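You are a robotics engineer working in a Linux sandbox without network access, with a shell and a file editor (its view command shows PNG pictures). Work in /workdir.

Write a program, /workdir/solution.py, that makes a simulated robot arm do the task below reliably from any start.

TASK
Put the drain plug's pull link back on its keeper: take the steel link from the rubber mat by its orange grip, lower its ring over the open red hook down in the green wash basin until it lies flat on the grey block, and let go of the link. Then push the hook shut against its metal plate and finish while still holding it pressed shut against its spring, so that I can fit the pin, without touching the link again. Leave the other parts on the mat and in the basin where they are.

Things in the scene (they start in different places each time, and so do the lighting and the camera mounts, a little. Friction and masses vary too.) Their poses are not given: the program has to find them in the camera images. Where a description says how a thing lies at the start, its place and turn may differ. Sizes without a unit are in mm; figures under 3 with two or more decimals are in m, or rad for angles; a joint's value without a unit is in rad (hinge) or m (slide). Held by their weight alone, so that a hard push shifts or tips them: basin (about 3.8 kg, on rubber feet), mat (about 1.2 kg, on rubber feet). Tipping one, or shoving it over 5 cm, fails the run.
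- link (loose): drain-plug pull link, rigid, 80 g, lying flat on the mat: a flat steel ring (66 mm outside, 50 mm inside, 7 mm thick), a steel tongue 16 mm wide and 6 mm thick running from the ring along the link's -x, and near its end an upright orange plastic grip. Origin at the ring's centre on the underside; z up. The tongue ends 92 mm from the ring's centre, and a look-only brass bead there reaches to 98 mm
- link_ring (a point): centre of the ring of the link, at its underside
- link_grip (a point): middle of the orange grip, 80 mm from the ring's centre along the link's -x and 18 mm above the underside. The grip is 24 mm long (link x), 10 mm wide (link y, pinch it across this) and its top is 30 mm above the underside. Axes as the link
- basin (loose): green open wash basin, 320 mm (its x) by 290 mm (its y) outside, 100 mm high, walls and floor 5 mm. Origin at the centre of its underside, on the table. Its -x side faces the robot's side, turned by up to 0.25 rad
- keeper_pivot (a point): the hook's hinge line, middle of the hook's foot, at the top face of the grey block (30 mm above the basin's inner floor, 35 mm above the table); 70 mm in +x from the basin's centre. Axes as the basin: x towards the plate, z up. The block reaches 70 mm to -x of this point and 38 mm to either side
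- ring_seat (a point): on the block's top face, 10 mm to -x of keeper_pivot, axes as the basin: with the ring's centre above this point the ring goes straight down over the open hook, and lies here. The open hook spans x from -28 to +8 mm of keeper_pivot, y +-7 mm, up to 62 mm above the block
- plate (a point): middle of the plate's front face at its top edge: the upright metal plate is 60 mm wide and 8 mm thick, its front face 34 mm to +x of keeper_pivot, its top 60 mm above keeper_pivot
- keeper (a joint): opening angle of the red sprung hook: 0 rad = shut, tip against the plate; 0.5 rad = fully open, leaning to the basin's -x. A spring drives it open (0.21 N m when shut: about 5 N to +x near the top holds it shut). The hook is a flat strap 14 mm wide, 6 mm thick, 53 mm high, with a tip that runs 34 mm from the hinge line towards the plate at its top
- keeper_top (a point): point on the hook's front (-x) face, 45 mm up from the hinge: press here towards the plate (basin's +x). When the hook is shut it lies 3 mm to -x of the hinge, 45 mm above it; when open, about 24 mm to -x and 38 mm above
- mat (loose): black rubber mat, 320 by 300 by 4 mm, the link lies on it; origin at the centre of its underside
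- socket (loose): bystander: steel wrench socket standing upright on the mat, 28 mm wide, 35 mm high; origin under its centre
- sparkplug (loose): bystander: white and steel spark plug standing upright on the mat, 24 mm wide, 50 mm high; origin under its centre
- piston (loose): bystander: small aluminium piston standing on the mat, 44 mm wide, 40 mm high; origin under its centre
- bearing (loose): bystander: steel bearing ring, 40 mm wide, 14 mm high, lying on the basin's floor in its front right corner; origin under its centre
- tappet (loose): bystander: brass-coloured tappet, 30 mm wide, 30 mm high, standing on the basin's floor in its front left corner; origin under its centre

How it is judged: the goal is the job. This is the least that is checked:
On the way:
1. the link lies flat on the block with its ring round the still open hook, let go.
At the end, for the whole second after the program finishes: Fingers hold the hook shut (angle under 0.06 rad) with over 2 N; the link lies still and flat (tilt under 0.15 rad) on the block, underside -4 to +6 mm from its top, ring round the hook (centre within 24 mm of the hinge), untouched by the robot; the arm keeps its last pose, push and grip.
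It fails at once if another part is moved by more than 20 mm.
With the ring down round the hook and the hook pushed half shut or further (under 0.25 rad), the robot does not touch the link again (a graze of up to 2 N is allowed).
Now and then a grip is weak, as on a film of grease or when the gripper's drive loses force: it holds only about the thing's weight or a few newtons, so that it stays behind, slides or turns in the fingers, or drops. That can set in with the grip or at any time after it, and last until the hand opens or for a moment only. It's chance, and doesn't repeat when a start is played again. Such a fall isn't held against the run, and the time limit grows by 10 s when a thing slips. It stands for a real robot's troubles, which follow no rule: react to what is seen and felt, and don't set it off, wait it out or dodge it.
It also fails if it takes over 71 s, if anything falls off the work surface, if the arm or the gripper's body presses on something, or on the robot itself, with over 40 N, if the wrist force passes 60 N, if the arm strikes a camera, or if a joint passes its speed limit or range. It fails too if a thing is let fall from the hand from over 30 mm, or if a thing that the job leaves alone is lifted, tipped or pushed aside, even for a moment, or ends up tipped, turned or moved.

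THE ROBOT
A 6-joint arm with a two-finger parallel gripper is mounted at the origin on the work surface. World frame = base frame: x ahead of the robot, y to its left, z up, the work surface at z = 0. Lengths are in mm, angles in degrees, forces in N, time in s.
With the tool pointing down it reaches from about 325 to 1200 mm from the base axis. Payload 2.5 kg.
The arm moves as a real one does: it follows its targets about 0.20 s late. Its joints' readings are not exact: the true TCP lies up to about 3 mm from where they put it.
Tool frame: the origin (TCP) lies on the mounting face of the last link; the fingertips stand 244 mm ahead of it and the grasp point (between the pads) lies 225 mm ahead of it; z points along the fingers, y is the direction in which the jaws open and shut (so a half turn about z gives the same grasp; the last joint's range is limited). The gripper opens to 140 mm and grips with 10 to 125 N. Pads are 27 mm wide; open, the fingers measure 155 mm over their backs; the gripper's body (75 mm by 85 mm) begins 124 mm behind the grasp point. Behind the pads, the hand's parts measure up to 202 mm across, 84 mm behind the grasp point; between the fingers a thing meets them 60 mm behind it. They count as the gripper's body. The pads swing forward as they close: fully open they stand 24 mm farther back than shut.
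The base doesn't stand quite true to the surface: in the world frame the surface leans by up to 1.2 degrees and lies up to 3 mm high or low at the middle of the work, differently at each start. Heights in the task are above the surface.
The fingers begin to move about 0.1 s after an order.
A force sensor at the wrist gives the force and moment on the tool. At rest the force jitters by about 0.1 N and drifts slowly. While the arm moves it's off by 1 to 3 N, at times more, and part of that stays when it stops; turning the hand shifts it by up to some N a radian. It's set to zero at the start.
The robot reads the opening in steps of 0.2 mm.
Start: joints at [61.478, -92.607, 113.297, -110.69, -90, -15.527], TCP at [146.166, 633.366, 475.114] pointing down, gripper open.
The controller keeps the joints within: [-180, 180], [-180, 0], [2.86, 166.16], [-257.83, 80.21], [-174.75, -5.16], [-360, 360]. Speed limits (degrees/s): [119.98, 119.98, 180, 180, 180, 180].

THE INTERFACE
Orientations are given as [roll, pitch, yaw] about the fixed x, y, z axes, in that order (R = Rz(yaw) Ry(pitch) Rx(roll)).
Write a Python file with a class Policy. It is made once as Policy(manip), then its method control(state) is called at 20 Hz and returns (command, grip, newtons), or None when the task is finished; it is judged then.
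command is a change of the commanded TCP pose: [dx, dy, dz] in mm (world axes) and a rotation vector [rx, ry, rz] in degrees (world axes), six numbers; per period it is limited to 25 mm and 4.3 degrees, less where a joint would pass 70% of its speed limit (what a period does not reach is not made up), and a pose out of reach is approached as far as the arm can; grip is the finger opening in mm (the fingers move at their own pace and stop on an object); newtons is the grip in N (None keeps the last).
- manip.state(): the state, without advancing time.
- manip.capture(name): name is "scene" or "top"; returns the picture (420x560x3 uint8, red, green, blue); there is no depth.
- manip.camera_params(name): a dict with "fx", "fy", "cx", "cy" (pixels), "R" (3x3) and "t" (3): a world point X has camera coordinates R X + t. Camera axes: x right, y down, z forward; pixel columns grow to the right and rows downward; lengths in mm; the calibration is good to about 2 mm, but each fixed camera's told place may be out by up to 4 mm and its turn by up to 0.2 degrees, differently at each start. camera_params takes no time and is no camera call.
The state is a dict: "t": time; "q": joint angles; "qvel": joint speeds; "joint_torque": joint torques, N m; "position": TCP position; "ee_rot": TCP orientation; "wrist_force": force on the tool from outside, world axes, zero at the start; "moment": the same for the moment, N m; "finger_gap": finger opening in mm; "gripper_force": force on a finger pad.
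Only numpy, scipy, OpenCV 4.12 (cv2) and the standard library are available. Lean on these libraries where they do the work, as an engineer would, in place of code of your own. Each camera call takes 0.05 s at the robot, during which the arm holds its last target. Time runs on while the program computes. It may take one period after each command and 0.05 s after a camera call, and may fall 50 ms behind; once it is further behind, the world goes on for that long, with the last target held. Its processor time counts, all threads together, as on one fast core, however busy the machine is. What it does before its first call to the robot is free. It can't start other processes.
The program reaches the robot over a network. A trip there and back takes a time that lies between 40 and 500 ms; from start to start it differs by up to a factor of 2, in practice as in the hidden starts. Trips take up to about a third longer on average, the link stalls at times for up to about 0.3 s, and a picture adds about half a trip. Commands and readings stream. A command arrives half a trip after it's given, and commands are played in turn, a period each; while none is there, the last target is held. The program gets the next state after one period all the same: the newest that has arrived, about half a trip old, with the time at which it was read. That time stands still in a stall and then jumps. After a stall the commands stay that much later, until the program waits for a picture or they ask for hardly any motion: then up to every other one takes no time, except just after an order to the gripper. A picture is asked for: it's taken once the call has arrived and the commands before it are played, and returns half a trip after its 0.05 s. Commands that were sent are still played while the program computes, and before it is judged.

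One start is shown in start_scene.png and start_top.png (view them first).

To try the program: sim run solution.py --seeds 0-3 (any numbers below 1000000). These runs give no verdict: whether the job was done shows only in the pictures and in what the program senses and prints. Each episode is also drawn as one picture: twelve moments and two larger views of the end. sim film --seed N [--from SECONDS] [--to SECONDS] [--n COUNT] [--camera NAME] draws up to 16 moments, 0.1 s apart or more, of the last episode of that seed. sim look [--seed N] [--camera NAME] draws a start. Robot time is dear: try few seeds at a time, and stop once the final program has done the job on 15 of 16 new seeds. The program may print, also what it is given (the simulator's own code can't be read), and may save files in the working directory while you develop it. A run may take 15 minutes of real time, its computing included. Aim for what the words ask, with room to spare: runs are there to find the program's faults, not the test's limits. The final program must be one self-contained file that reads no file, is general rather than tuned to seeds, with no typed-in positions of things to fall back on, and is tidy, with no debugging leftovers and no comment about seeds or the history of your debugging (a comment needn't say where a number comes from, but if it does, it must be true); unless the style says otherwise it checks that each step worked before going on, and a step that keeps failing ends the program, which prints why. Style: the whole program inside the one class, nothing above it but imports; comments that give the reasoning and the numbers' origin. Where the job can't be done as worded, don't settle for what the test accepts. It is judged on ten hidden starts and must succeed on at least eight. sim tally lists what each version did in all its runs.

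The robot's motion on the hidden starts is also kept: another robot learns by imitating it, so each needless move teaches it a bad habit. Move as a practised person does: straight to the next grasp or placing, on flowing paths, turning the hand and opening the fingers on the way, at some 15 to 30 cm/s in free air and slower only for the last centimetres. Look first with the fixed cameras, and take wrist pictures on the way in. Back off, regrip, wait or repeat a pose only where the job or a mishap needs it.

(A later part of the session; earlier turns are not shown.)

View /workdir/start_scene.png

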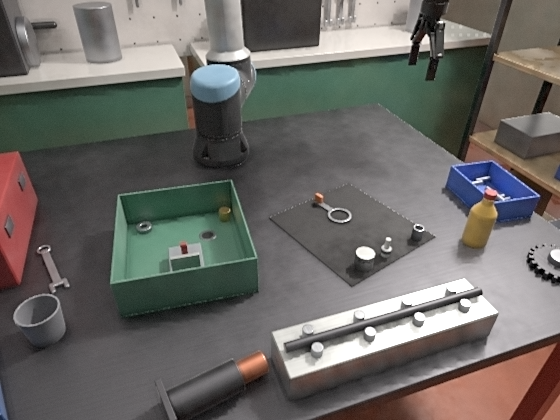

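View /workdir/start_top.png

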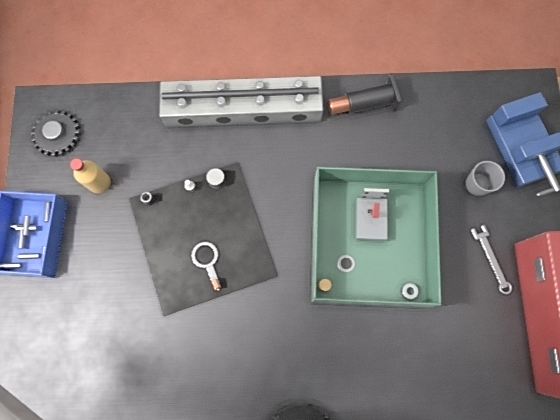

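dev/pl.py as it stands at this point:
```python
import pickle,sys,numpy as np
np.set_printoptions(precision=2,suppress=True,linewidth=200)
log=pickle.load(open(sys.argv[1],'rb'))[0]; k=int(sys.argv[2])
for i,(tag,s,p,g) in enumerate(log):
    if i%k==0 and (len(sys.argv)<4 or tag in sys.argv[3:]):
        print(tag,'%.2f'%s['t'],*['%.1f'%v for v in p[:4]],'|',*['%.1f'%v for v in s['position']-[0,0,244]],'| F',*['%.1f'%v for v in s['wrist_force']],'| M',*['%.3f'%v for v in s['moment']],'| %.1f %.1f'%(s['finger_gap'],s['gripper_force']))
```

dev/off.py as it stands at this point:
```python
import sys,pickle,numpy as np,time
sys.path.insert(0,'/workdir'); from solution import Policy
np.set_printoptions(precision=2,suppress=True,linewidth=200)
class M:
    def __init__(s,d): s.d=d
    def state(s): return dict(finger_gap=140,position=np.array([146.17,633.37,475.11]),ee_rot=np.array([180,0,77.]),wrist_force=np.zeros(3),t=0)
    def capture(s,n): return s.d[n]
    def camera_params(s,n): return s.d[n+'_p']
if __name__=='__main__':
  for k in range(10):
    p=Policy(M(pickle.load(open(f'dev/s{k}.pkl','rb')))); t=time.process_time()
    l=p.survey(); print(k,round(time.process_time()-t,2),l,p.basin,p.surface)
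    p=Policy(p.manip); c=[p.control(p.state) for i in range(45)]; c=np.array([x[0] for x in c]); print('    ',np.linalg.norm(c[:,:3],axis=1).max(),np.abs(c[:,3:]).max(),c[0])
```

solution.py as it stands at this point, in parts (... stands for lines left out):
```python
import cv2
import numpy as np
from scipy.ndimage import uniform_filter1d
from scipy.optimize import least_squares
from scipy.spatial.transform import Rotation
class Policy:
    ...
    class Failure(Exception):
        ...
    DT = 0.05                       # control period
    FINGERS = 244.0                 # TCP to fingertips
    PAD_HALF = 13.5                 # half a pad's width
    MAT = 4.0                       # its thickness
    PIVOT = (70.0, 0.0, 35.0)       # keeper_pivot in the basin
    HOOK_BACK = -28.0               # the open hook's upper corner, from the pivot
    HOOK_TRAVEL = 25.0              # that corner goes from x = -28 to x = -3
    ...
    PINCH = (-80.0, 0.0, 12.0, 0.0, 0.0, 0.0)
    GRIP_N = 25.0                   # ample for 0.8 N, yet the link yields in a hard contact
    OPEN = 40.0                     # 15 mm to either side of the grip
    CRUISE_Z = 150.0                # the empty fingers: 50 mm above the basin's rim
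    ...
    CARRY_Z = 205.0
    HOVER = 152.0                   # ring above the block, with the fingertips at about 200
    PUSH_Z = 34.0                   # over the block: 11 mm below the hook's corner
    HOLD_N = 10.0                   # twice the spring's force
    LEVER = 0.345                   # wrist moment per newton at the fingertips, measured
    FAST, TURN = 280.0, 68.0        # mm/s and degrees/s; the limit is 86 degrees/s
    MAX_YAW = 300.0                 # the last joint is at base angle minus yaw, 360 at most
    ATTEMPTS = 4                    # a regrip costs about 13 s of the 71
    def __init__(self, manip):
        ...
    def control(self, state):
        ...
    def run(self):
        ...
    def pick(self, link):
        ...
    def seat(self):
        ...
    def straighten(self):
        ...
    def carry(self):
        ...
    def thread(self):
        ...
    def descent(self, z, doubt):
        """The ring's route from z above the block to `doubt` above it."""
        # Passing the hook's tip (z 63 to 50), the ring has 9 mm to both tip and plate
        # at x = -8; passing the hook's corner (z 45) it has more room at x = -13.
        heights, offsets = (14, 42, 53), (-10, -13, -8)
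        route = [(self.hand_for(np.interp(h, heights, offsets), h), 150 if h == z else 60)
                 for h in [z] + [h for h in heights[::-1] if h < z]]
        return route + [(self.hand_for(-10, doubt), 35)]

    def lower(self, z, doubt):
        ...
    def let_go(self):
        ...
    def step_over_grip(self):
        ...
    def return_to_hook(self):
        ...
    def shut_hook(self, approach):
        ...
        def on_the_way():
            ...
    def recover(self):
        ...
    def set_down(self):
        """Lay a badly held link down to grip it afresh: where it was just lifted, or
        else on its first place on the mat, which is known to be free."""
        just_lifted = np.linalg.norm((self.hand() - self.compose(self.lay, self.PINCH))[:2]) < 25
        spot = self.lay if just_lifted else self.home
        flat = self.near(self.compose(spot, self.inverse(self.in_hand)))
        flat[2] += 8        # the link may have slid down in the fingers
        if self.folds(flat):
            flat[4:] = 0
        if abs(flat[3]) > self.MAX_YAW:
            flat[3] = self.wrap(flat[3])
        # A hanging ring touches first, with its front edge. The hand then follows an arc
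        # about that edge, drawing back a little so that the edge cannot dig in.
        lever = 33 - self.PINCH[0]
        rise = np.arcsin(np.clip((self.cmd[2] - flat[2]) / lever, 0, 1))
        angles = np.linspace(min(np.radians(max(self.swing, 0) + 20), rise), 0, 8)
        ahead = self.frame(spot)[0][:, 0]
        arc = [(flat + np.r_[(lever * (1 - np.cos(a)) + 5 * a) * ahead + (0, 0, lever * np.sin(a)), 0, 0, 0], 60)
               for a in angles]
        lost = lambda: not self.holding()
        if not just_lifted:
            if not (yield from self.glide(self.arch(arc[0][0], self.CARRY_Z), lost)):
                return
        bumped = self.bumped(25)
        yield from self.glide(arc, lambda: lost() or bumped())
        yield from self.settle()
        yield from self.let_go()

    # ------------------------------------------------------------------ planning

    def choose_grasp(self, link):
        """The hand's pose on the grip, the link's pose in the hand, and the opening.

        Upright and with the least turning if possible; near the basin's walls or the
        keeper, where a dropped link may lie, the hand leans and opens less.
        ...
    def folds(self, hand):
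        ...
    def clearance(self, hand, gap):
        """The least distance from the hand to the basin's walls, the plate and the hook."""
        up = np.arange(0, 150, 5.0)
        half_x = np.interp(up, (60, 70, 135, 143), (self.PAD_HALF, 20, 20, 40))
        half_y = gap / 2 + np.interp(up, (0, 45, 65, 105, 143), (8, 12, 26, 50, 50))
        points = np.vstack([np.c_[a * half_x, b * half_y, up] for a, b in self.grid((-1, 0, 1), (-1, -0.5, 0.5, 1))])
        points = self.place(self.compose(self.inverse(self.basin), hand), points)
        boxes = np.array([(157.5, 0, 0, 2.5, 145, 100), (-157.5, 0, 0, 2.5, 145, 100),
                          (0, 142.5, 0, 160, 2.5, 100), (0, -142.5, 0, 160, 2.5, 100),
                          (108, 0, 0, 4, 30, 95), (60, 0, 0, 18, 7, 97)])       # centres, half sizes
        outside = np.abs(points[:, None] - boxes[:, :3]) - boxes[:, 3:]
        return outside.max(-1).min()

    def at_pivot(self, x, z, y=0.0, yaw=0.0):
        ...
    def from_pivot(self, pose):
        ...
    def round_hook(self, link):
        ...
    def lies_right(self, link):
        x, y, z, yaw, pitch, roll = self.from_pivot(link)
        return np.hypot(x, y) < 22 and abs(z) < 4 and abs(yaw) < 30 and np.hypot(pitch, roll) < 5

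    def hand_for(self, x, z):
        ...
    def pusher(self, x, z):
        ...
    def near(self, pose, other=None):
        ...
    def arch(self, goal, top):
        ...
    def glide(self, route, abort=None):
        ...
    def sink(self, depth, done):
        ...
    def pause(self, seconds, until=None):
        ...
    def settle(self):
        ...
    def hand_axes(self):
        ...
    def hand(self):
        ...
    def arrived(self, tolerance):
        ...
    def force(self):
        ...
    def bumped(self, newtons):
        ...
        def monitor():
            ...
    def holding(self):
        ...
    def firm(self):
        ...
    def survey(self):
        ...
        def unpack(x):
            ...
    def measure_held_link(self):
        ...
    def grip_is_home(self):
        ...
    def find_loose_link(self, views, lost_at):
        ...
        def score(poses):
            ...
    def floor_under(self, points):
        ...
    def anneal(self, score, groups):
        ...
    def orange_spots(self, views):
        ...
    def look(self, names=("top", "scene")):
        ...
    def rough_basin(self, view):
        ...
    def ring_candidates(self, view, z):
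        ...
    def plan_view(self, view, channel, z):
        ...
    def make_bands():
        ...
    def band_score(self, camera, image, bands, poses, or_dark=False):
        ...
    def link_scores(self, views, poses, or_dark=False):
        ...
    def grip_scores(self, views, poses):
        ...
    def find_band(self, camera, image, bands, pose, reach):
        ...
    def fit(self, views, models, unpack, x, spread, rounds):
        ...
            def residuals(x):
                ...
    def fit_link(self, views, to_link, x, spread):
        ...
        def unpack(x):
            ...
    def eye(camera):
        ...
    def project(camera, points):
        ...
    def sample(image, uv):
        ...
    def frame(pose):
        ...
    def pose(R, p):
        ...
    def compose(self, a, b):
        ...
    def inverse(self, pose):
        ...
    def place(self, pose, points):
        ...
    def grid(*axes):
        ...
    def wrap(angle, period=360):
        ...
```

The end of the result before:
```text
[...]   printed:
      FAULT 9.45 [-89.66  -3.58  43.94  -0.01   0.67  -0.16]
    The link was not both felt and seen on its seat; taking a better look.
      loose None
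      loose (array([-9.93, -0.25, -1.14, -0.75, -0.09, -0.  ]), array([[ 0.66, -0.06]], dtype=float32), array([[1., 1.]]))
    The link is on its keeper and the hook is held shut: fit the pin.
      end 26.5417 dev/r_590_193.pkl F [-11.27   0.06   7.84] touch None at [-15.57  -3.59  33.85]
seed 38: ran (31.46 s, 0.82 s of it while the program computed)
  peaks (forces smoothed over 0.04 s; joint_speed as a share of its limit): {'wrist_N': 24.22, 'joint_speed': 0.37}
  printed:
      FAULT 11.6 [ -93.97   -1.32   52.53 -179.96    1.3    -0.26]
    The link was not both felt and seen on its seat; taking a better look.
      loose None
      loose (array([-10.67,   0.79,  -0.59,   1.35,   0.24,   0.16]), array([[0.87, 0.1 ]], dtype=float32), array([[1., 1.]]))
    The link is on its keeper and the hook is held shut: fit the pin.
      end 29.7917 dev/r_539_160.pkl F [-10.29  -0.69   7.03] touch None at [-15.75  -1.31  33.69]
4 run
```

```bash
cd /workdir; sed -i 's/np.hypot(pitch, roll) < 5$/np.hypot(pitch, roll) < 7/' solution.py; cp dev/f4.py dev/f5.py; cat >> dev/f5.py <<'E'
    once=False
    def lies_right(self,l):
        r=self.once and super().lies_right(l); self.once=True; return r
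E
python3 dev/mk.py dev/f5.py; sim run dev/dbg.py --seeds 39-39 | grep -v drawn; python3 dev/mk.py dev/f3.py; sim run dev/dbg.py --seeds 22-22 | grep -v drawn; awk 'length>110' solution.py; sed -n '/def glide/,$p' solution.py
```

```text
seed 39: ran (31.69 s, 0.96 s of it while the program computed)
  peaks (forces smoothed over 0.04 s; joint_speed as a share of its limit): {'wrist_N': 15.69, 'joint_speed': 0.52}
  printed:
      FAULT 9.35 [-88.64  -0.99  46.39 179.67   0.27  -0.08]
    The link was not both felt and seen on its seat; taking a better look.
      loose None
      loose (array([-6.88,  0.7 , -4.08,  0.51,  0.21, -0.14]), array([[0.96, 0.34]], dtype=float32), array([[0.78, 1.  ]]))
      home True
    The link is on its keeper and the hook is held shut: fit the pin.
      end 30.2 dev/r_570_149.pkl F [-12.37   1.08   9.05] touch None at [-14.81  -0.98  33.8 ]
1 run
seed 22: ran (52.49 s, 1.18 s of it while the program computed)
  peaks (forces smoothed over 0.04 s; joint_speed as a share of its limit): {'wrist_N': 18.94, 'joint_speed': 0.47}
  printed:
      FAULT 7.9417 seat/thread/settle/pause [ -88.   -0.  164. -180.    0.    0.]
    The link has left its place in the fingers.
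    The link caught or slipped on its way down.
    The link has left its place in the fingers.
    The link is on its keeper and the hook is held shut: fit the pin.
      end 50.8583 dev/r_430_260.pkl F [-12.74   0.22   9.76] touch None at [-12.03  -3.    33.97]
1 run
        arc = [(flat + np.r_[(lever * (1 - np.cos(a)) + 5 * a) * ahead + (0, 0, lever * np.sin(a)), 0, 0, 0], 60)
        points = np.vstack([np.c_[a * half_x, b * half_y, up] for a, b in self.grid((-1, 0, 1), (-1, -0.5, 0.5, 1))])
                guesses.append(np.array([ring + np.r_[rise * ray / ray[2], turn, pitch, 0] for rise, turn, pitch
                                         in self.grid(np.arange(0, 61, 5), (-8, 0, 8), np.arange(-36, 19, 6))]))
        for start, spread in ((np.r_[link[:2], level, link[3], 0, 0], (10, 10, 1, 10, 0.5, 0.5)), (link, [5] * 6)):
                miss = np.minimum(miss, np.linalg.norm(np.cross(line - other_eye, o), axis=1) / np.linalg.norm(o))
            views.append(dict(camera=self.cameras[name == "scene"], gray=cv2.cvtColor(rgb, cv2.COLOR_RGB2GRAY),
        return np.max([np.tanh(np.maximum(np.minimum(sign * (on - left), sign * (on - right)), -5) / 20).mean(1)
    def glide(self, route, abort=None):
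        """Pass through (pose, speed) pairs without stopping; False if aborted."""
        poses = np.array([self.cmd] + [p for p, _ in route])
        steps = np.diff(poses, axis=0)
        spans = np.maximum(np.linalg.norm(steps[:, :3], axis=1) / [v for _, v in route],
                           np.linalg.norm(steps[:, 3:], axis=1) / self.TURN)
        times = np.r_[0, np.cumsum(spans + 1e-6)]
        # A running mean over 0.35 s ramps the speed and rounds the corners.
        ticks = np.arange(-2, times[-1] / self.DT + 4) * self.DT
        path = np.array([np.interp(ticks, times, c) for c in poses.T]).T
        for pose in uniform_filter1d(path, 7, axis=0, mode="nearest"):
            step = pose - self.cmd
            yield pose
            if abort and abort():
                yield self.cmd + step / 2
                return False
        return True

    def sink(self, depth, done):
        """Creep down until done(). The target never leads the last reported position
        by more than 1.5 mm, which bounds the overshoot whatever the delay."""
        origin, gone, lead = self.cmd, 0.0, 1.5
        for _ in range(int(5 / self.DT)):
            reached = origin[2] - self.hand()[2]
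            if done() or reached > depth - lead:
                return
            gone = np.clip(reached + lead, gone, gone + 0.4)
            yield origin - (0, 0, gone, 0, 0, 0)

    def pause(self, seconds, until=None):
        for _ in range(round(seconds / self.DT)):
            if until and until():
                return
            yield self.cmd

    def settle(self):
        yield from self.pause(1.5, lambda: self.arrived(2.5))

    # ------------------------------------------------------------------ feeling

    def hand_axes(self):
        tool = Rotation.from_euler("xyz", self.state["ee_rot"], degrees=True).as_matrix()
        return tool * (1, -1, -1)

    def hand(self):
        R = self.hand_axes()
        tips = self.pose(R, self.state["position"] - self.FINGERS * R[:, 2])
        return self.compose(self.inverse(self.surface), tips)

    def arrived(self, tolerance):
        error = self.hand() - self.cmd
        return max(np.linalg.norm(error[:3]), abs(self.wrap(error[3]))) < tolerance

    def force(self):
        return np.array(self.state["wrist_force"])

    def bumped(self, newtons):
        """A monitor: True once the force has grown by `newtons` from its lowest."""
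        lowest = self.force()

        def monitor():
            nonlocal lowest
            lowest = min(lowest, self.force(), key=np.linalg.norm)
            return np.linalg.norm(self.force()) - np.linalg.norm(lowest) > newtons
        return monitor

    def holding(self):
        """Whether some part of the link, be it the 16 mm tongue, is between the fingers."""
        return 4 < self.state["finger_gap"] < 19

    def firm(self):
        """Whether the fingers squeeze the 10 mm grip; it reads 8 to 10 between the soft pads."""
        return 6 < self.state["finger_gap"] < 12 and self.state["gripper_force"] > 0.6 * self.GRIP_N

    # ------------------------------------------------------------------ seeing

    def survey(self):
        """The first look: the surface, the basin and the link, whose pose is returned.

        Both things stand on one plane and are seen by both cameras, so one fit also
        takes up the cameras' mounting errors, as far as they disagree.
        """
        self.cameras = [self.manip.camera_params(name) for name in ("top", "scene")]
        views = self.look()
        basin = self.rough_basin(views[0])
        score, link = self.ring_candidates(views[0], self.MAT)[0]
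        if score < 0.5:
            raise self.Failure("the link is not to be seen on the mat")
        middle = np.r_[(basin[:2] + link[:2]) / 2, 0]

        def unpack(x):
            lean = self.frame(np.r_[0, 0, 0, 0, x[7:9]])[0]
            origin = middle - lean @ middle + (0, 0, x[6])
            cameras = []
            for camera, error in zip(self.cameras, x[9:].reshape(2, 6)):
                R, t = self.frame(error)
                cameras.append(dict(camera, R=R @ camera["R"] @ lean,
                                    t=R @ (camera["R"] @ origin + camera["t"] + t)))
            things = (np.r_[x[:2], 0, x[2], 0, 0], np.r_[x[3:5], self.MAT, x[5], 0, 0])
            return cameras, things, (lean, origin)

        # Spreads: about half the stated bounds of the surface's and the cameras' errors.
        spread = np.r_[[1e3] * 6, 2.0, 0.6, 0.6, ([2.5] * 3 + [0.12] * 3) * 2]
        x = np.r_[basin[[0, 1, 3]], link[[0, 1, 3]], np.zeros(15)]
        models = (self.rim_bands, "gray"), (self.link_bands, "steel")
        x = self.fit(views, models, unpack, x, spread, ((1, 3), (2, 5), (2, 3), (2, 1.5)))
        self.cameras, (self.basin, link), surface = unpack(x)
        self.surface = self.pose(*surface)
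        rim = self.band_score(self.cameras[0], views[0]["gray"], self.rim_bands, self.basin[None])
        if rim[0] < 0.15:
            raise self.Failure("the basin's rim is not where its colour is")
        return link

    def measure_held_link(self):
        """Find how the link sits in the fingers; False if it has swung or is not seen."""
        views = self.look()
        # Camera and arm errors shift the link; a slip swings it about the middle of the pinch.
        middle = (-80, 0, 21, 0, 0, 0)
        pivot = self.compose(self.compose(self.cmd, self.in_hand), middle)
        to_link = lambda x: self.compose(self.compose(pivot, x), self.inverse(middle))
        tries = self.grid((-9, -6, -3, 0, 3, 6), (-6, -3, 0, 3, 6), (-6, -3, 0, 3), (0,),
                          np.r_[-24:0:4, 0:65:4], (0,))
        scores = self.link_scores(views, to_link(tries)).sum(0) - 0.003 * np.abs(tries).sum(1)
        x = self.fit_link(views, to_link, tries[scores.argmax()], (4, 3, 1.5, 1.5, 4, 1))
        seen = self.link_scores(views, to_link(x)[None]).max() > 0.45
        self.swing = x[4] if seen else 45.0
        if abs(self.swing) > 6:
            return False
        self.in_hand = self.compose(self.inverse(self.cmd), to_link(x))
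        # The jaws centre the grip, so its place across the hook is also the fingers'.
        self.sideways = self.from_pivot(self.compose(pivot, x))[1] - self.from_pivot(self.cmd)[1]
        return True

    def grip_is_home(self):
        """Whether the let-go link's grip stands where it does when the link is seated."""
        tries = self.compose(self.at_pivot(-10, 0), self.grid((-5, 0, 5), (-5, 0, 5), (0,), (0,), (0,), (0,)))
        return self.grip_scores(self.look(["scene"]), tries).max() > 0.5

    def find_loose_link(self, views, lost_at):
        """The pose of a link that was left behind or dropped near `lost_at`, or None if unsure."""
        underside = np.r_[self.link_bands[0] * (1, 1, 0), [(-75, 0, 0), (-92, 0, 0)]]
        rear = underside[:, 0] < -22

        def score(poses):
            # A link at rest sinks into nothing, is borne at both ends, and seldom rolls far.
            points = self.place(poses, underside)
            air = points[..., 2] - self.floor_under(points)
            sunk = np.clip(-air.min(1) - 3, 0, 20)
            afloat = sum(np.clip(air[:, end].min(1) - 3, 0, 15) for end in (rear, ~rear))
            return (self.link_scores(views, poses, True).sum(0) + 0.3 * self.grip_scores(views, poses).sum(0)
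                    - 0.04 * sunk - 0.015 * afloat - 0.008 * np.abs(poses[:, 5]))

        # Guesses: on the seat, wherever a ring shows, and any way round an orange spot.
        close = lambda p: np.linalg.norm(p[:2] - lost_at) < 330
        guesses = [self.compose(self.at_pivot(0, 0), self.grid((-18, -12, -6, 0), (-12, -6, 0, 6, 12), (0,),
                                                              np.arange(-90, 91, 6), (0,), (0,)))]
        for view in views:
            for ring in [pose for _, pose in self.ring_candidates(view, 2) if close(pose)][:1]:
                ray = self.eye(view["camera"]) - ring[:3]
                guesses.append(np.array([ring + np.r_[rise * ray / ray[2], turn, pitch, 0] for rise, turn, pitch
                                         in self.grid(np.arange(0, 61, 5), (-8, 0, 8), np.arange(-36, 19, 6))]))
        turns = self.grid((0,), (0,), (0,), np.arange(0, 360, 6), np.arange(-48, 49, 8), (-20, 0, 20))
        around = self.compose(turns, (80, 0, -18, 0, 0, 0))
        guesses += [around + np.r_[spot, 0, 0, 0] for spot in self.orange_spots(views) if close(spot)]
        link = self.anneal(score, guesses)

        # Most falls end flat, and then the known level is worth a second camera.
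        level = self.floor_under(link[None, :3])[0] or (self.MAT if link[2] > 1 else 1)
        poses = []
        for start, spread in ((np.r_[link[:2], level, link[3], 0, 0], (10, 10, 1, 10, 0.5, 0.5)), (link, [5] * 6)):
            to_link = lambda x: self.compose(start, x)
            poses.append(to_link(self.fit_link(views, to_link, np.zeros(6), spread)))
        poses = np.array(poses + [link])
        best = (score(poses) + (0.15, 0.05, 0)).argmax()
        ring, grip = self.link_scores(views, poses, True)[:, best], self.grip_scores(views, poses)[:, best]
        # Upside down, the ring and tongue look the same, but slope and bear no orange.
        if best and ring.min() > 0.6 and grip.max() < 0.3:
            raise self.Failure("the link has fallen upside down, with its grip out of reach")
        flat_and_clear = best == 0 and ring.max() > 0.75 and score(poses)[0] > 0.9
        both_agree = ring[0] > 0.3 and (ring + 0.5 * grip).min() > 0.35
        return poses[best] if grip.max() > 0.5 and (flat_and_clear or both_agree) else None

    def floor_under(self, points):
        """The height of the block, the basin's floor or the table under the points."""
        R, p = self.frame(self.basin)
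        x, y, _ = np.moveaxis((points - p) @ R, -1, 0)
        on_block = (x > 0) & (x < 104) & (np.abs(y) < 38)
        return np.where(on_block, self.PIVOT[2], 5.0 * ((np.abs(x) < 155) & (np.abs(y) < 140)))

    def anneal(self, score, groups):
        """The best pose found by a shrinking random search from each group's best guesses."""
        random = np.random.default_rng(0)
        winners = []
        for poses in groups:
            for size in (1.0, 0.8, 0.6, 0.4, 0.25):
                best = poses[np.argsort(-score(poses))[:24]]
                steps = size * random.normal(0, (3, 3, 4, 3, 5, 10), (24 * 30, 6))
                poses = np.r_[best, self.compose(np.resize(best, steps.shape), steps)]
            winners.append(poses[score(poses).argmax()])
        return winners[score(np.array(winners)).argmax()]

    def orange_spots(self, views):
        """Points where the grip may be: small orange patches that both cameras
        agree on, and each other one of the top camera's at a lying grip's height."""
        rays = []
        for view in views:
            c = view["camera"]
            _, _, stats, centres = cv2.connectedComponentsWithStats((view["orange"] > 25).astype(np.uint8))
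            uv = centres[(stats[:, cv2.CC_STAT_AREA] > 7) & (stats[:, cv2.CC_STAT_AREA] < 200)]
            directions = np.c_[(uv - (c["cx"], c["cy"])) / (c["fx"], c["fy"]), np.ones(len(uv))] @ c["R"]
            rays.append((self.eye(c), directions))
        (eye, directions), (other_eye, others) = rays
        spots = []
        for d in directions:
            line = eye + (np.arange(8, 130, 2.0)[:, None] - eye[2]) * d / d[2]
            miss = np.full(len(line), 7.0)
            for o in others:
                miss = np.minimum(miss, np.linalg.norm(np.cross(line - other_eye, o), axis=1) / np.linalg.norm(o))
            spots.append(line[miss.argmin() if miss.min() < 7 else 7])
        return spots

    def look(self, names=("top", "scene")):
        views = []
        for name in names:
            rgb = self.manip.capture(name).astype(np.float32)
            r, g, b = cv2.split(rgb)
            low, high = np.minimum(np.minimum(r, g), b), np.maximum(np.maximum(r, g), b)
            # "steel" is bright only where the picture is bright and colourless.
            views.append(dict(camera=self.cameras[name == "scene"], gray=cv2.cvtColor(rgb, cv2.COLOR_RGB2GRAY),
                              steel=low - 0.5 * (high - low), green=np.minimum(g - r - 10, g - b - 4),
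                              orange=np.minimum(r - g, 2 * (g - b)) * (r - g > 0.8 * (g - b))))
        return views

    def rough_basin(self, view):
        green, ground = self.plan_view(view, "green", 100.0)
        mask = cv2.morphologyEx((green > 0).astype(np.uint8), cv2.MORPH_OPEN, np.ones((3, 3)))
        outlines = cv2.findContours(mask, cv2.RETR_EXTERNAL, cv2.CHAIN_APPROX_SIMPLE)[0]
        # The green wall behind the bench can show too: take the patch of the basin's size.
        boxes = [cv2.minAreaRect(ground[c[:, 0, 1], c[:, 0, 0], :2].astype(np.float32)) for c in outlines]
        misfit = lambda box: np.abs(np.sort(box[1]) - (290, 320)).max()
        if not boxes or min(map(misfit, boxes)) > 50:
            raise self.Failure("the basin is not to be seen")
        centre, _, angle = min(boxes, key=misfit)
        # The outline takes in an outer wall too, so the rim is sought around it.
        shifts = np.arange(-12, 13, 2)
        tries = self.grid(shifts, shifts, (0,), (-2, -1, 0, 1, 2), (0,), (0,))
        tries += np.r_[centre, 0, self.wrap(angle, 90), 0, 0]
        return tries[self.band_score(view["camera"], view["gray"], self.rim_bands, tries).argmax()]

    def ring_candidates(self, view, z):
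        """Likely poses of the link lying flat at height z, as (score, pose), best first."""
        steel, ground = self.plan_view(view, "steel", z + 7)
        radius = 2 * np.hypot(*np.mgrid[-20:21, -20:21])
        ring = np.clip((5 - np.abs(radius - 29)) / 2, 0, 1).astype(np.float32)
        match = cv2.matchTemplate(steel, ring, cv2.TM_CCOEFF_NORMED)
        peaks = np.argwhere(match == cv2.dilate(match, np.ones((9, 9))))
        found = []
        for peak in peaks[np.argsort(-match[tuple(peaks.T)])[:6]] + 20:
            x, y, _ = ground[tuple(peak)]
            tries = self.grid((x,), (y,), (z,), np.arange(0, 360, 3), (0,), (0,))
            scores = self.band_score(view["camera"], view["steel"], self.link_bands, tries)
            scores += 0.1 * self.grip_scores([view], tries)[0]      # only a hint: glare bleaches it
            found.append((scores.max(), tries[scores.argmax()]))
        return sorted(found, key=lambda f: -f[0])

    def plan_view(self, view, channel, z):
        """The picture laid on the plane at height z within the arm's reach, 2 mm a pixel."""
        ground = np.stack(np.meshgrid(np.arange(200, 1000, 2.0), np.arange(-620, 620, 2.0), z,
                                      indexing="ij"), -1)[:, :, 0]
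        return self.sample(view[channel], self.project(view["camera"], ground)), ground

    @staticmethod
    def make_bands():
        """The link's top face and the basin's rim as bright bands: points on the
        middle line, vectors across to the edge, and directions along."""
        a = np.linspace(-2.65, 2.65, 28)        # the ring, but for where the tongue joins
        out = np.c_[np.cos(a), np.sin(a), 0 * a]
        link = [(29 * n + (0, 0, 7), 4 * n, (-n[1], n[0], 0)) for n in out]
        link += [((x, 0, 6), (0, 8, 0), (1, 0, 0)) for x in np.linspace(-58, -38, 6)]
        rim = []
        for s in np.linspace(-0.9, 0.9, 14):
            for side in (-1, 1):
                rim.append(((157.5 * side, 142.5 * s, 100), (2.5, 0, 0), (0, 1, 0)))
                rim.append(((157.5 * s, 142.5 * side, 100), (0, 2.5, 0), (1, 0, 0)))
        return [np.array(bands, float).transpose(1, 0, 2) for bands in (link, rim)]

    def band_score(self, camera, image, bands, poses, or_dark=False):
        """For each pose, how well the band stands out on both sides: 1 at best."""
        points, across, _ = bands
        beside = across * (1 + 4 / np.linalg.norm(across, axis=1, keepdims=True))
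        probes = self.place(poses, np.r_[points, points + beside, points - beside])
        on, left, right = np.split(self.sample(image, self.project(camera, probes)), 3, axis=1)
        return np.max([np.tanh(np.maximum(np.minimum(sign * (on - left), sign * (on - right)), -5) / 20).mean(1)
                       for sign in ((1, -1) if or_dark else (1,))], axis=0)

    def link_scores(self, views, poses, or_dark=False):
        return np.array([self.band_score(v["camera"], v["steel"], self.link_bands, poses, or_dark)
                         for v in views])

    def grip_scores(self, views, poses):
        """For each view and pose, the share of the grip that shows orange."""
        points = self.place(poses, self.grid((-88, -80, -72), (0,), (12, 19, 26)))
        return np.array([(self.sample(v["orange"], self.project(v["camera"], points)) > 20).mean(1)
                         for v in views])

    def find_band(self, camera, image, bands, pose, reach):
        """Where the band's middle shows, within `reach` pixels across it:
        image points, their normals, and weights."""
        points, across, along = bands
        u, edge, ahead = (self.project(camera, self.place(pose, p))
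                          for p in (points, points + across, points + along))
        normal = (ahead - u)[:, ::-1] * (1, -1) / np.linalg.norm(ahead - u, axis=1, keepdims=True)
        half = np.maximum(np.abs(((edge - u) * normal).sum(1)), 0.9)[:, None]
        s = np.arange(-reach, reach + 0.01, 0.1)
        at = lambda d: self.sample(image, u[:, None] + d[..., None] * normal[:, None])
        rise, fall = at(s - half + 0.6) - at(s - half - 0.6), at(s + half - 0.6) - at(s + half + 0.6)
        response = np.sqrt(np.maximum(rise, 0) * np.maximum(fall, 0))
        k = response.argmax(1)
        weight = np.clip(response.max(1) / 15, 0, 1) * (k > 0) * (k < len(s) - 1)
        return u + s[k, None] * normal, normal, weight

    def fit(self, views, models, unpack, x, spread, rounds):
        """Fit x so that the bands fall where they show. unpack(x) gives the cameras
        and the things' poses; a round is (number of views used, reach in pixels)."""
        for count, reach in rounds:
            cameras, poses = unpack(x)[:2]
            seen = [(i, j, *self.find_band(cameras[i], views[i][channel], bands, poses[j], reach))
                    for i in range(count) for j, (bands, channel) in enumerate(models)]

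            def residuals(x):
                cameras, poses = unpack(x)[:2]
                points = [self.place(pose, bands[0]) for pose, (bands, _) in zip(poses, models)]
                r = np.concatenate([w * ((self.project(cameras[i], points[j]) - u) * n).sum(1)
                                    for i, j, u, n, w in seen]) / 0.4
                # Cauchy loss on the pixels only, against hidden parts and stray edges.
                return np.r_[np.sign(r) * np.sqrt(np.log1p(r * r)), x / spread]

            x = x + least_squares(lambda dx: residuals(x + dx), 0 * x, max_nfev=5, x_scale="jac").x
        return x

    def fit_link(self, views, to_link, x, spread):
        """Fit the link's pose, to_link(x). The ring's apparent size changes with the
        light and tells little of its distance, so each camera may slide along its ray."""
        rays = [c["R"] @ to_link(x)[:3] + c["t"] for c in self.cameras]

        def unpack(x):
            cameras = [dict(c, t=c["t"] + s * ray) for c, s, ray in zip(self.cameras, x[6:], rays)]
            return cameras, [to_link(x[:6])]

        return self.fit(views, [(self.link_bands, "steel")], unpack, np.r_[x, 0, 0],
                        np.r_[spread, 0.02, 0.02], ((2, 2.5), (2, 1.5)))[:6]

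    @staticmethod
    def eye(camera):
        return -camera["R"].T @ camera["t"]

    @staticmethod
    def project(camera, points):
        c = points @ camera["R"].T + camera["t"]
        return c[..., :2] / c[..., 2:] * (camera["fx"], camera["fy"]) + (camera["cx"], camera["cy"])

    @staticmethod
    def sample(image, uv):
        return cv2.remap(image, uv.astype(np.float32), None, cv2.INTER_LINEAR,
                         borderMode=cv2.BORDER_REPLICATE)

    # ------------------------------------------------------------------ poses

    @staticmethod
    def frame(pose):
        pose = np.asarray(pose, float)
        return Rotation.from_euler("ZYX", pose[..., 3:], degrees=True).as_matrix(), pose[..., :3]

    @staticmethod
    def pose(R, p):
        return np.concatenate([p, Rotation.from_matrix(R).as_euler("ZYX", degrees=True)], -1)

    def compose(self, a, b):
        (Ra, pa), (Rb, pb) = self.frame(a), self.frame(b)
        return self.pose(Ra @ Rb, pa + (Ra @ pb[..., None])[..., 0])

    def inverse(self, pose):
        R, p = self.frame(pose)
        return self.pose(R.T, -R.T @ p)

    def place(self, pose, points):
        R, p = self.frame(pose)
        return points @ R.swapaxes(-1, -2) + p[..., None, :]

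    @staticmethod
    def grid(*axes):
        return np.stack(np.meshgrid(*axes, indexing="ij"), -1).reshape(-1, len(axes)).astype(float)

    @staticmethod
    def wrap(angle, period=360):
        return (angle + period / 2) % period - period / 2
```

```bash
cd /workdir; python3 dev/pl.py dev/r_430_260.pkl 4 | awk '$2>16 && $2<31'|cut -c1-160 | awk '{print $1,$2,$5,$10,$13,$14,$15,$(NF-1),$NF}' | column -t | head -70; python3 dev/mk.py; sim run dev/dbg.py --seeds 18-18 | grep -v drawn; cat > dev/off5.py <<'E'
import sys,glob; sys.path.insert(0,'dev'); from off import *
for f in glob.glob('dev/r_*.pkl'):
    log,pics,d=pickle.load(open(f,'rb'))
    for n,pic in enumerate(pics):
        if len(pic['ims'])<2 or pic.get('lost') is not None: continue
        p=Policy(M(dict(top=pic['ims'][0],scene=pic['ims'][1],top_p=pic['cams'][0],scene_p=pic['cams'][1]))); p.cameras=pic['cams']; p.basin=d['basin']; p.cmd=pic['cmd']; p.in_hand=pic['in_hand']
        if n==0:
            p.survey(); print(f,'rim',[p.band_score(v['camera'],v['gray'],p.rim_bands,p.basin[None])[0].round(2) for v in p.look()]); continue
        if abs(p.from_pivot(p.compose(p.cmd,p.in_hand))[2]-152)>1: continue
        r=p.measure_held_link(); print('   ',round(pic['t'],1),r,round(p.swing,1),p.in_hand-pic['in_hand'],p.link_scores(p.look(),p.compose(p.cmd,p.in_hand)[None]).T)
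E
python3 dev/off5.py
```

```text
seed 18: stopped at 5.48 s: the force at the wrist passed 60 N (5.48 s, 0.09 s of it while the program computed)
  peaks (forces smoothed over 0.04 s; joint_speed as a share of its limit): {'wrist_N': 68.17, 'joint_speed': 0.24}
  printed:
    The link slipped or caught on its way.
1 run
dev/r_539_160.pkl rim [np.float32(0.86), np.float32(0.8)]
    9.1 True 1.3 [ -1.91  -1.2   -1.54 359.96   1.3   -0.26] [[0.27 0.97]]
dev/r_430_260.pkl rim [np.float32(0.85), np.float32(0.73)]
    8.3 False 45.0 [0. 0. 0. 0. 0. 0.] [[-0.03 -0.02]]
    9.6 False 45.0 [0. 0. 0. 0. 0. 0.] [[-0.02 -0.06]]
    12.8 False 45.0 [0. 0. 0. 0. 0. 0.] [[-0.1  -0.06]]
    18.8 True 1.2 [   8.98   -3.38   -5.85 -359.54    1.23   -0.22] [[-0.06  0.94]]
    24.4 False 45.0 [0. 0. 0. 0. 0. 0.] [[-0.09 -0.02]]
    38.9 True -0.2 [ 1.94 -3.58  0.35  0.54 -0.15 -0.17] [[0.75 0.98]]
dev/r_522_288.pkl rim [np.float32(0.81), np.float32(0.75)]
    8.3 True 0.6 [-1.36 -1.3  -0.72 -1.22  0.63 -0.14] [[0.55 0.95]]
dev/r_590_193.pkl rim [np.float32(0.81), np.float32(0.96)]
    7.2 True -0.7 [-2.13  3.63  0.99  0.01 -0.67  0.16] [[0.19 0.99]]
dev/r_538_212.pkl rim [np.float32(0.88), np.float32(0.67)]
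    7.2 True 0.2 [ 2.73 -1.21  0.02  0.64  0.18  0.27] [[0.25 1.  ]]
dev/r_570_149.pkl rim [np.float32(0.48), np.float32(0.89)]
    7.3 True 0.3 [ 3.53 -1.42  0.54  0.33  0.27 -0.08] [[-0.14  1.  ]]
bash: column: command not found
```

```bash
cd /workdir; sim film --seed 18 --from 4.0 --to 5.5 --n 16;  python3 dev/pl.py dev/r_430_260.pkl 3 | awk '$2>19 && $2<26'| awk '{print $1,$2,$5,$10,$13,$14,$15,$(NF-1),$NF}'; sim film --seed 22 --from 13 --to 28 --n 16
```

```text
picture: /workdir/pics/part_6_18.png
seat/thread/lower/glide 19.80 193.4 190.0 0.1 -0.0 -0.7 8.7 27.7
seat/thread/lower/glide 19.96 174.3 190.0 0.1 0.0 -0.7 8.7 27.7
seat/thread/lower/glide 20.10 152.3 188.3 -0.2 -0.2 -0.5 8.7 27.7
seat/thread/lower/glide 20.25 134.6 180.3 -0.2 -0.2 0.7 8.7 27.7
seat/thread/lower/glide 20.41 122.7 163.3 0.3 0.1 0.4 8.7 27.7
seat/thread/lower/glide 20.51 113.7 151.5 0.7 0.0 -0.5 8.7 27.7
seat/thread/lower/glide 20.69 105.0 131.3 0.5 0.3 -0.6 8.7 27.7
seat/thread/lower/glide 20.85 96.4 116.9 0.3 -0.2 -1.1 8.7 27.7
seat/thread/lower/glide 21.01 87.8 106.6 0.1 0.0 -0.6 8.7 27.7
seat/thread/lower/glide 21.16 78.8 99.1 0.8 0.3 -0.4 8.7 27.7
seat/thread/lower/glide 21.28 70.4 92.4 0.5 0.0 -0.8 8.7 27.7
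seat/thread/lower/glide 21.45 63.6 83.0 0.1 -0.3 -0.4 8.7 27.7
seat/thread/lower/glide 21.54 59.2 77.8 -3.5 -0.3 6.0 8.7 28.2
seat/thread/glide 21.76 62.6 65.3 -5.7 0.4 8.0 8.7 33.1
seat/thread/glide 21.88 71.2 58.7 -2.3 0.6 6.6 8.7 30.6
seat/thread/glide 22.04 83.2 51.9 -0.5 0.8 4.6 8.7 27.4
seat/thread/glide 22.21 95.2 49.7 -0.5 0.1 3.1 8.7 26.7
seat/thread/glide 22.33 107.2 52.4 -0.1 -0.2 -0.9 8.7 26.3
seat/thread/glide 22.51 119.2 62.3 0.3 -0.0 -0.6 8.7 26.3
seat/thread/glide 22.65 131.2 72.8 0.5 0.1 -1.0 8.7 26.3
seat/thread/glide 22.78 143.2 83.2 0.3 -0.5 -0.7 8.7 26.3
seat/thread/glide 22.84 155.2 87.8 0.1 -0.6 -0.2 8.7 26.3
seat/thread/glide 23.10 167.2 108.4 0.7 0.0 -1.0 8.7 26.3
seat/thread/glide 23.26 179.2 119.2 -0.1 -0.1 -0.6 8.7 26.3
seat/thread/glide 23.41 191.2 129.2 0.4 -0.1 -1.0 8.7 26.3
seat/thread/glide 23.55 200.5 140.0 -0.1 -0.3 -0.5 8.7 26.3
seat/thread/glide 23.65 204.7 147.9 -0.4 0.0 -0.6 8.7 26.3
seat/thread/settle/pause 23.86 204.9 164.4 0.3 0.3 -0.6 8.7 26.3
seat/thread/settle/pause 23.98 204.9 173.6 0.4 -0.2 0.3 8.7 26.3
seat/thread/settle/pause 24.14 204.9 184.5 -0.2 -0.2 -0.4 8.7 26.3
seat/thread/settle/pause 24.29 204.9 190.0 0.3 0.3 -0.4 8.7 26.3
recover/set_down/glide 25.35 204.9 192.7 0.2 0.1 -0.5 8.7 26.3
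recover/set_down/glide 25.50 205.0 192.7 0.2 0.2 -0.6 8.7 26.3
recover/set_down/glide 25.65 205.0 192.6 -0.5 -0.5 -0.9 8.7 26.3
recover/set_down/glide 25.80 205.0 192.6 0.1 -0.7 -0.7 8.7 26.3
recover/set_down/glide 25.92 205.0 192.5 -0.1 -2.3 -0.3 8.7 26.3
picture: /workdir/pics/part_7_22.png
```

View /workdir/pics/part_6_18.png

View /workdir/pics/part_7_22.png

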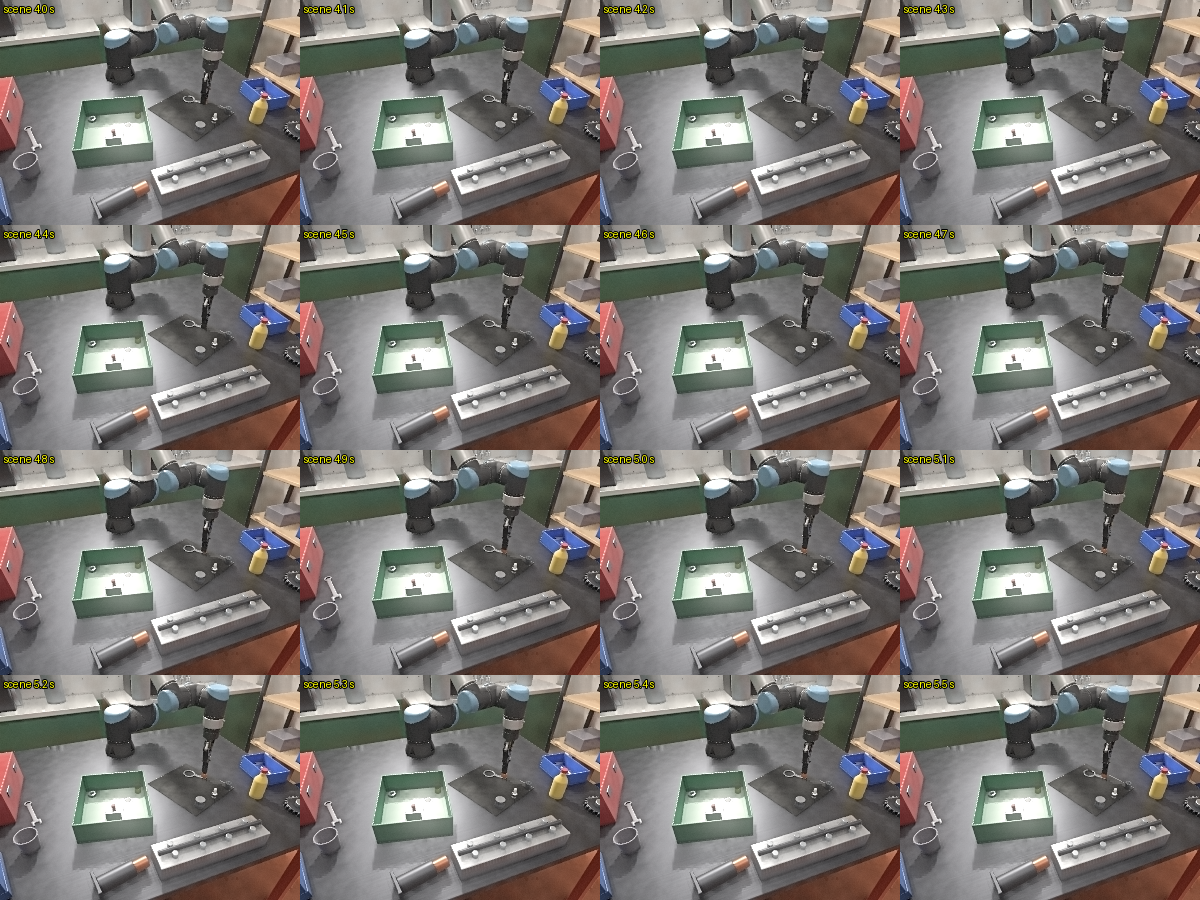

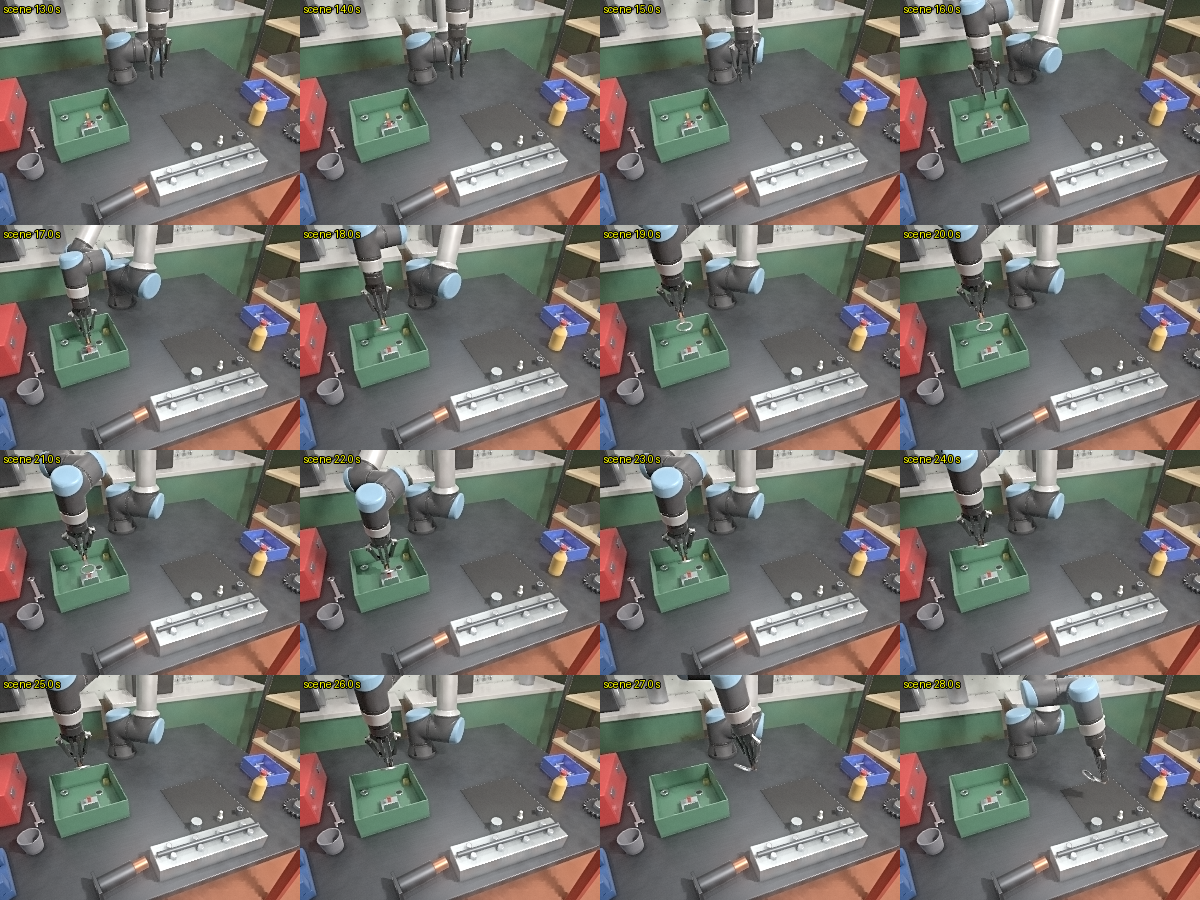

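```bash
cd /workdir; python3 - <<'E'
s=open('solution.py').read()
def between(a,b,new):
    global s
    i=s.index(a); j=s.index(b,i); s=s[:i]+new+s[j:]
def rep(a,b):
    global s
    assert a in s,a
    s=s.replace(a,b)
rep("        flat[2] += 8        # the link may have slid down in the fingers\n","")
between("        # A hanging ring touches first","    # ------------------------------------------------------------------ planning",'''
        # A hanging ring touches first, with its front edge. The hand then follows an arc
        # about that edge, drawing back a little so that the edge cannot dig in.
        # The arc ends 24 mm up: should the link slip out, the fingers snap shut before
        # that is reported, and must then still be above the top of its grip.
        lever = 33 - self.PINCH[0]
        top = min(lever * np.sin(np.radians(max(self.swing, 0) + 20)), self.cmd[2] - flat[2])
        ahead = self.frame(spot)[0][:, 0]
        arc = []
        for rise in np.linspace(max(top, 24), 24, 6):
            forward = lever - np.sqrt(lever ** 2 - rise ** 2) + 0.05 * rise
            arc.append((flat + np.r_[forward * ahead + (0, 0, rise), 0, 0, 0], 60))

        lost = lambda: not self.holding()
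        if not just_lifted and not (yield from self.glide(self.arch(arc[0][0], self.CARRY_Z), lost)):
            return
        unloaded, bumped = self.force(), self.bumped(25)
        yield from self.glide(arc, lambda: lost() or bumped())
        yield from self.settle()
        yield from self.sink(14, lambda: not self.firm() or (self.force() - unloaded)[2] > 2)
        yield from self.let_go()

''')
rep('''        route = [(self.hand_for(np.interp(h, heights, offsets), h), 150 if h == z else 60)
                 for h in [z] + [h for h in heights[::-1] if h < z]]
''','''        stations = [(z, 150)] + [(h, v) for h, v in ((53, 70), (42, 55), (14, 42)) if h < z]
        route = [(self.hand_for(np.interp(h, heights, offsets), h), v) for h, v in stations]
''')
rep("abs(z) < 4 and","abs(z) < 6 and")
rep("if rim[0] < 0.15:","if rim[0] < 0.15:")
rep('''        points = np.vstack([np.c_[a * half_x, b * half_y, up] for a, b in self.grid((-1, 0, 1), (-1, -0.5, 0.5, 1))])
''','''        outline = self.grid((-1, 0, 1), (-1, -0.5, 0.5, 1))
        points = np.vstack([np.c_[a * half_x, b * half_y, up] for a, b in outline])
''')
rep('''        up = np.arange(0, 150, 5.0)
''','''        up = np.arange(0, 150, 5.0)     # the hand's rough half sizes, from the fingertips up
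''')
rep('''                guesses.append(np.array([ring + np.r_[rise * ray / ray[2], turn, pitch, 0] for rise, turn, pitch
                                         in self.grid(np.arange(0, 61, 5), (-8, 0, 8), np.arange(-36, 19, 6))]))
''','''                leans = self.grid(np.arange(0, 61, 5), (-8, 0, 8), np.arange(-36, 19, 6), (0,))
                guesses.append(ring + np.c_[leans[:, :1] * ray / ray[2], leans[:, 1:]])
''')
rep('''        poses = []
        for start, spread in ((np.r_[link[:2], level, link[3], 0, 0], (10, 10, 1, 10, 0.5, 0.5)), (link, [5] * 6)):
''','''        flat = np.r_[link[:2], level, link[3], 0, 0]
        poses = []
        for start, spread in ((flat, (10, 10, 1, 10, 0.5, 0.5)), (link, [5] * 6)):
''')
rep('''            for o in others:
                miss = np.minimum(miss, np.linalg.norm(np.cross(line - other_eye, o), axis=1) / np.linalg.norm(o))
            spots.append(line[miss.argmin() if miss.min() < 7 else 7])
''','''            for o in others / np.linalg.norm(others, axis=1, keepdims=True):
                miss = np.minimum(miss, np.linalg.norm(np.cross(line - other_eye, o), axis=1))
            spots.append(line[miss.argmin() if miss.min() < 7 else np.abs(line[:, 2] - 22).argmin()])
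''')
rep('''            views.append(dict(camera=self.cameras[name == "scene"], gray=cv2.cvtColor(rgb, cv2.COLOR_RGB2GRAY),
                              steel=low - 0.5 * (high - low), green=np.minimum(g - r - 10, g - b - 4),
''','''            # "orange" leaves out the yellower brass and the red hook.
            views.append(dict(camera=self.cameras[name == "scene"],
                              gray=cv2.cvtColor(rgb, cv2.COLOR_RGB2GRAY),
                              steel=low - 0.5 * (high - low),
                              green=np.minimum(g - r - 10, g - b - 4),
''')
rep('''        return np.max([np.tanh(np.maximum(np.minimum(sign * (on - left), sign * (on - right)), -5) / 20).mean(1)
                       for sign in ((1, -1) if or_dark else (1,))], axis=0)
''','''        contrasts = [on - np.maximum(left, right)]
        if or_dark:     # on the glaring table the link can be the darker
            contrasts.append(np.minimum(left, right) - on)
        return np.tanh(np.maximum(contrasts, -5) / 20).mean(2).max(0)
''')
rep("self.arrived(2.5))","self.arrived)".replace("self.arrived)","self.arrived())"))
rep("yield from self.pause(1.5, lambda: self.arrived())","yield from self.pause(1.5, self.arrived)")
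rep('''    def arrived(self, tolerance):
''','''    def arrived(self):
        """Within 2.5 mm and degrees: the rest is gone before a picture can be taken."""
''')
rep("abs(self.wrap(error[3]))) < tolerance","abs(self.wrap(error[3]))) < 2.5")
rep('''    def look(self, names=("top", "scene")):
''','''    def look(self, names=("top", "scene")):
        """Take pictures; each view holds its camera and one image per thing sought."""
''')
rep('''    def rough_basin(self, view):
''','''    def rough_basin(self, view):
        """The basin's pose to a few mm, from its colour in the top camera."""
''')
open('solution.py','w').write(s)
E
cat > dev/f6.py <<'E'
    k=0;done=False
    def fault(self,r):
        cmd,gap,N=r
        if not self.done and gap==0 and (self.k or self.tag().startswith('seat')):
            self.k+=1
            dur=[5,8,11][int(self.basin[0])%3]
            if self.k==1: print('  FAULT',dur)
            if self.k<dur: gap=10.2 if dur>5 else 9.8
        elif self.k: self.done=True
        return cmd,gap,N
E
export OMP_NUM_THREADS=1; python3 dev/off2.py loose dev/q_{538_212,590_193}.pkl 2>&1 | tail -1; rm dev/r_*; python3 dev/mk.py dev/f6.py; sim run dev/dbg.py --seeds 18-20 | grep -v drawn; python3 dev/mk.py dev/f1.py; sim run dev/dbg.py --seeds 13-13 | grep -v drawn; python3 dev/off5.py; sim tally | tail -4
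```

```text
IndexError: list index out of range
seed 18: ran (42.26 s, 0.86 s of it while the program computed)
  peaks (forces smoothed over 0.04 s; joint_speed as a share of its limit): {'wrist_N': 28.71, 'joint_speed': 0.56}
  printed:
      FAULT 5
    The link slipped or caught on its way.
    The fingers have no firm hold of the grip.
    The fingers have no firm hold of the grip.
    The link is on its keeper and the hook is held shut: fit the pin.
      end 40.6917 dev/r_531_151.pkl F [-11.23   1.57   8.52] touch None at [-11.67  -3.51  33.77]
seed 19: ran (35.43 s, 0.88 s of it while the program computed)
  peaks (forces smoothed over 0.04 s; joint_speed as a share of its limit): {'wrist_N': 15.01, 'joint_speed': 0.53}
  printed:
      FAULT 11
    The link slipped or caught on its way.
    The link slipped or caught on its way.
    The link slipped or caught on its way.
    The link is on its keeper and the hook is held shut: fit the pin.
      end 33.9 dev/r_437_116.pkl F [-12.29   2.23   8.45] touch None at [-14.6   -3.6   33.73]
seed 20: ran (29.83 s, 0.52 s of it while the program computed)
  peaks (forces smoothed over 0.04 s; joint_speed as a share of its limit): {'wrist_N': 20.21, 'joint_speed': 0.46}
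  printed:
      FAULT 5
    The link slipped or caught on its way.
    The link is on its keeper and the hook is held shut: fit the pin.
      end 28.2917 dev/r_435_241.pkl F [-13.62  -0.4    9.46] touch None at [-13.41   1.12  33.9 ]
3 run
seed 13: ran (34.72 s, 0.46 s of it while the program computed)
  peaks (forces smoothed over 0.04 s; joint_speed as a share of its limit): {'wrist_N': 19.98, 'joint_speed': 0.48}
  printed:
      FAULT 5.2833 seat/carry/glide 3 [ -0.93 405.77 158.15   8.79   0.     0.  ]
    The link has left its place in the fingers.
    The link is on its keeper and the hook is held shut: fit the pin.
      end 33.225 dev/r_486_240.pkl F [-10.71   1.01   9.07] touch None at [-17.3   -4.68  33.84]
1 run
dev/r_531_151.pkl rim [np.float32(0.93), np.float32(0.68)]
    28.6 True 0.2 [ 5.44 -3.76 -0.4   0.1   0.18  0.21] [[0.06 1.  ]]
dev/r_435_241.pkl rim [np.float32(0.85), np.float32(0.62)]
    17.9 True -0.1 [ 3.55  0.16  0.33  0.74 -0.06  0.05] [[0.56 1.  ]]
dev/r_437_116.pkl rim [np.float32(0.8), np.float32(0.7)]
    24.3 True -0.7 [ -2.26  -3.32   1.48 359.81  -0.69  -0.06] [[0.07 0.92]]
dev/r_486_240.pkl rim [np.float32(0.8), np.float32(0.86)]
    8.5 False 32.9 [0. 0. 0. 0. 0. 0.] [[-0.15 -0.17]]
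    23.3 True -0.1 [-2.07 -5.62 -0.83  0.69 -0.06 -0.  ] [[0.41 1.  ]]
version 14, dev/dbg.py: 1 runs, on seeds 18; peak wrist force 68 N, highest fall 0 mm, largest shift of a thing to be left alone 0 mm
version 15, dev/dbg.py: 3 runs, on seeds 18-20; peak wrist force 29 N, highest fall 0 mm, largest shift of a thing to be left alone 0 mm
version 16, dev/dbg.py: 1 runs, on seeds 13; peak wrist force 20 N, highest fall 1 mm, largest shift of a thing to be left alone 0 mm
The program as it stands hasn't run.
```

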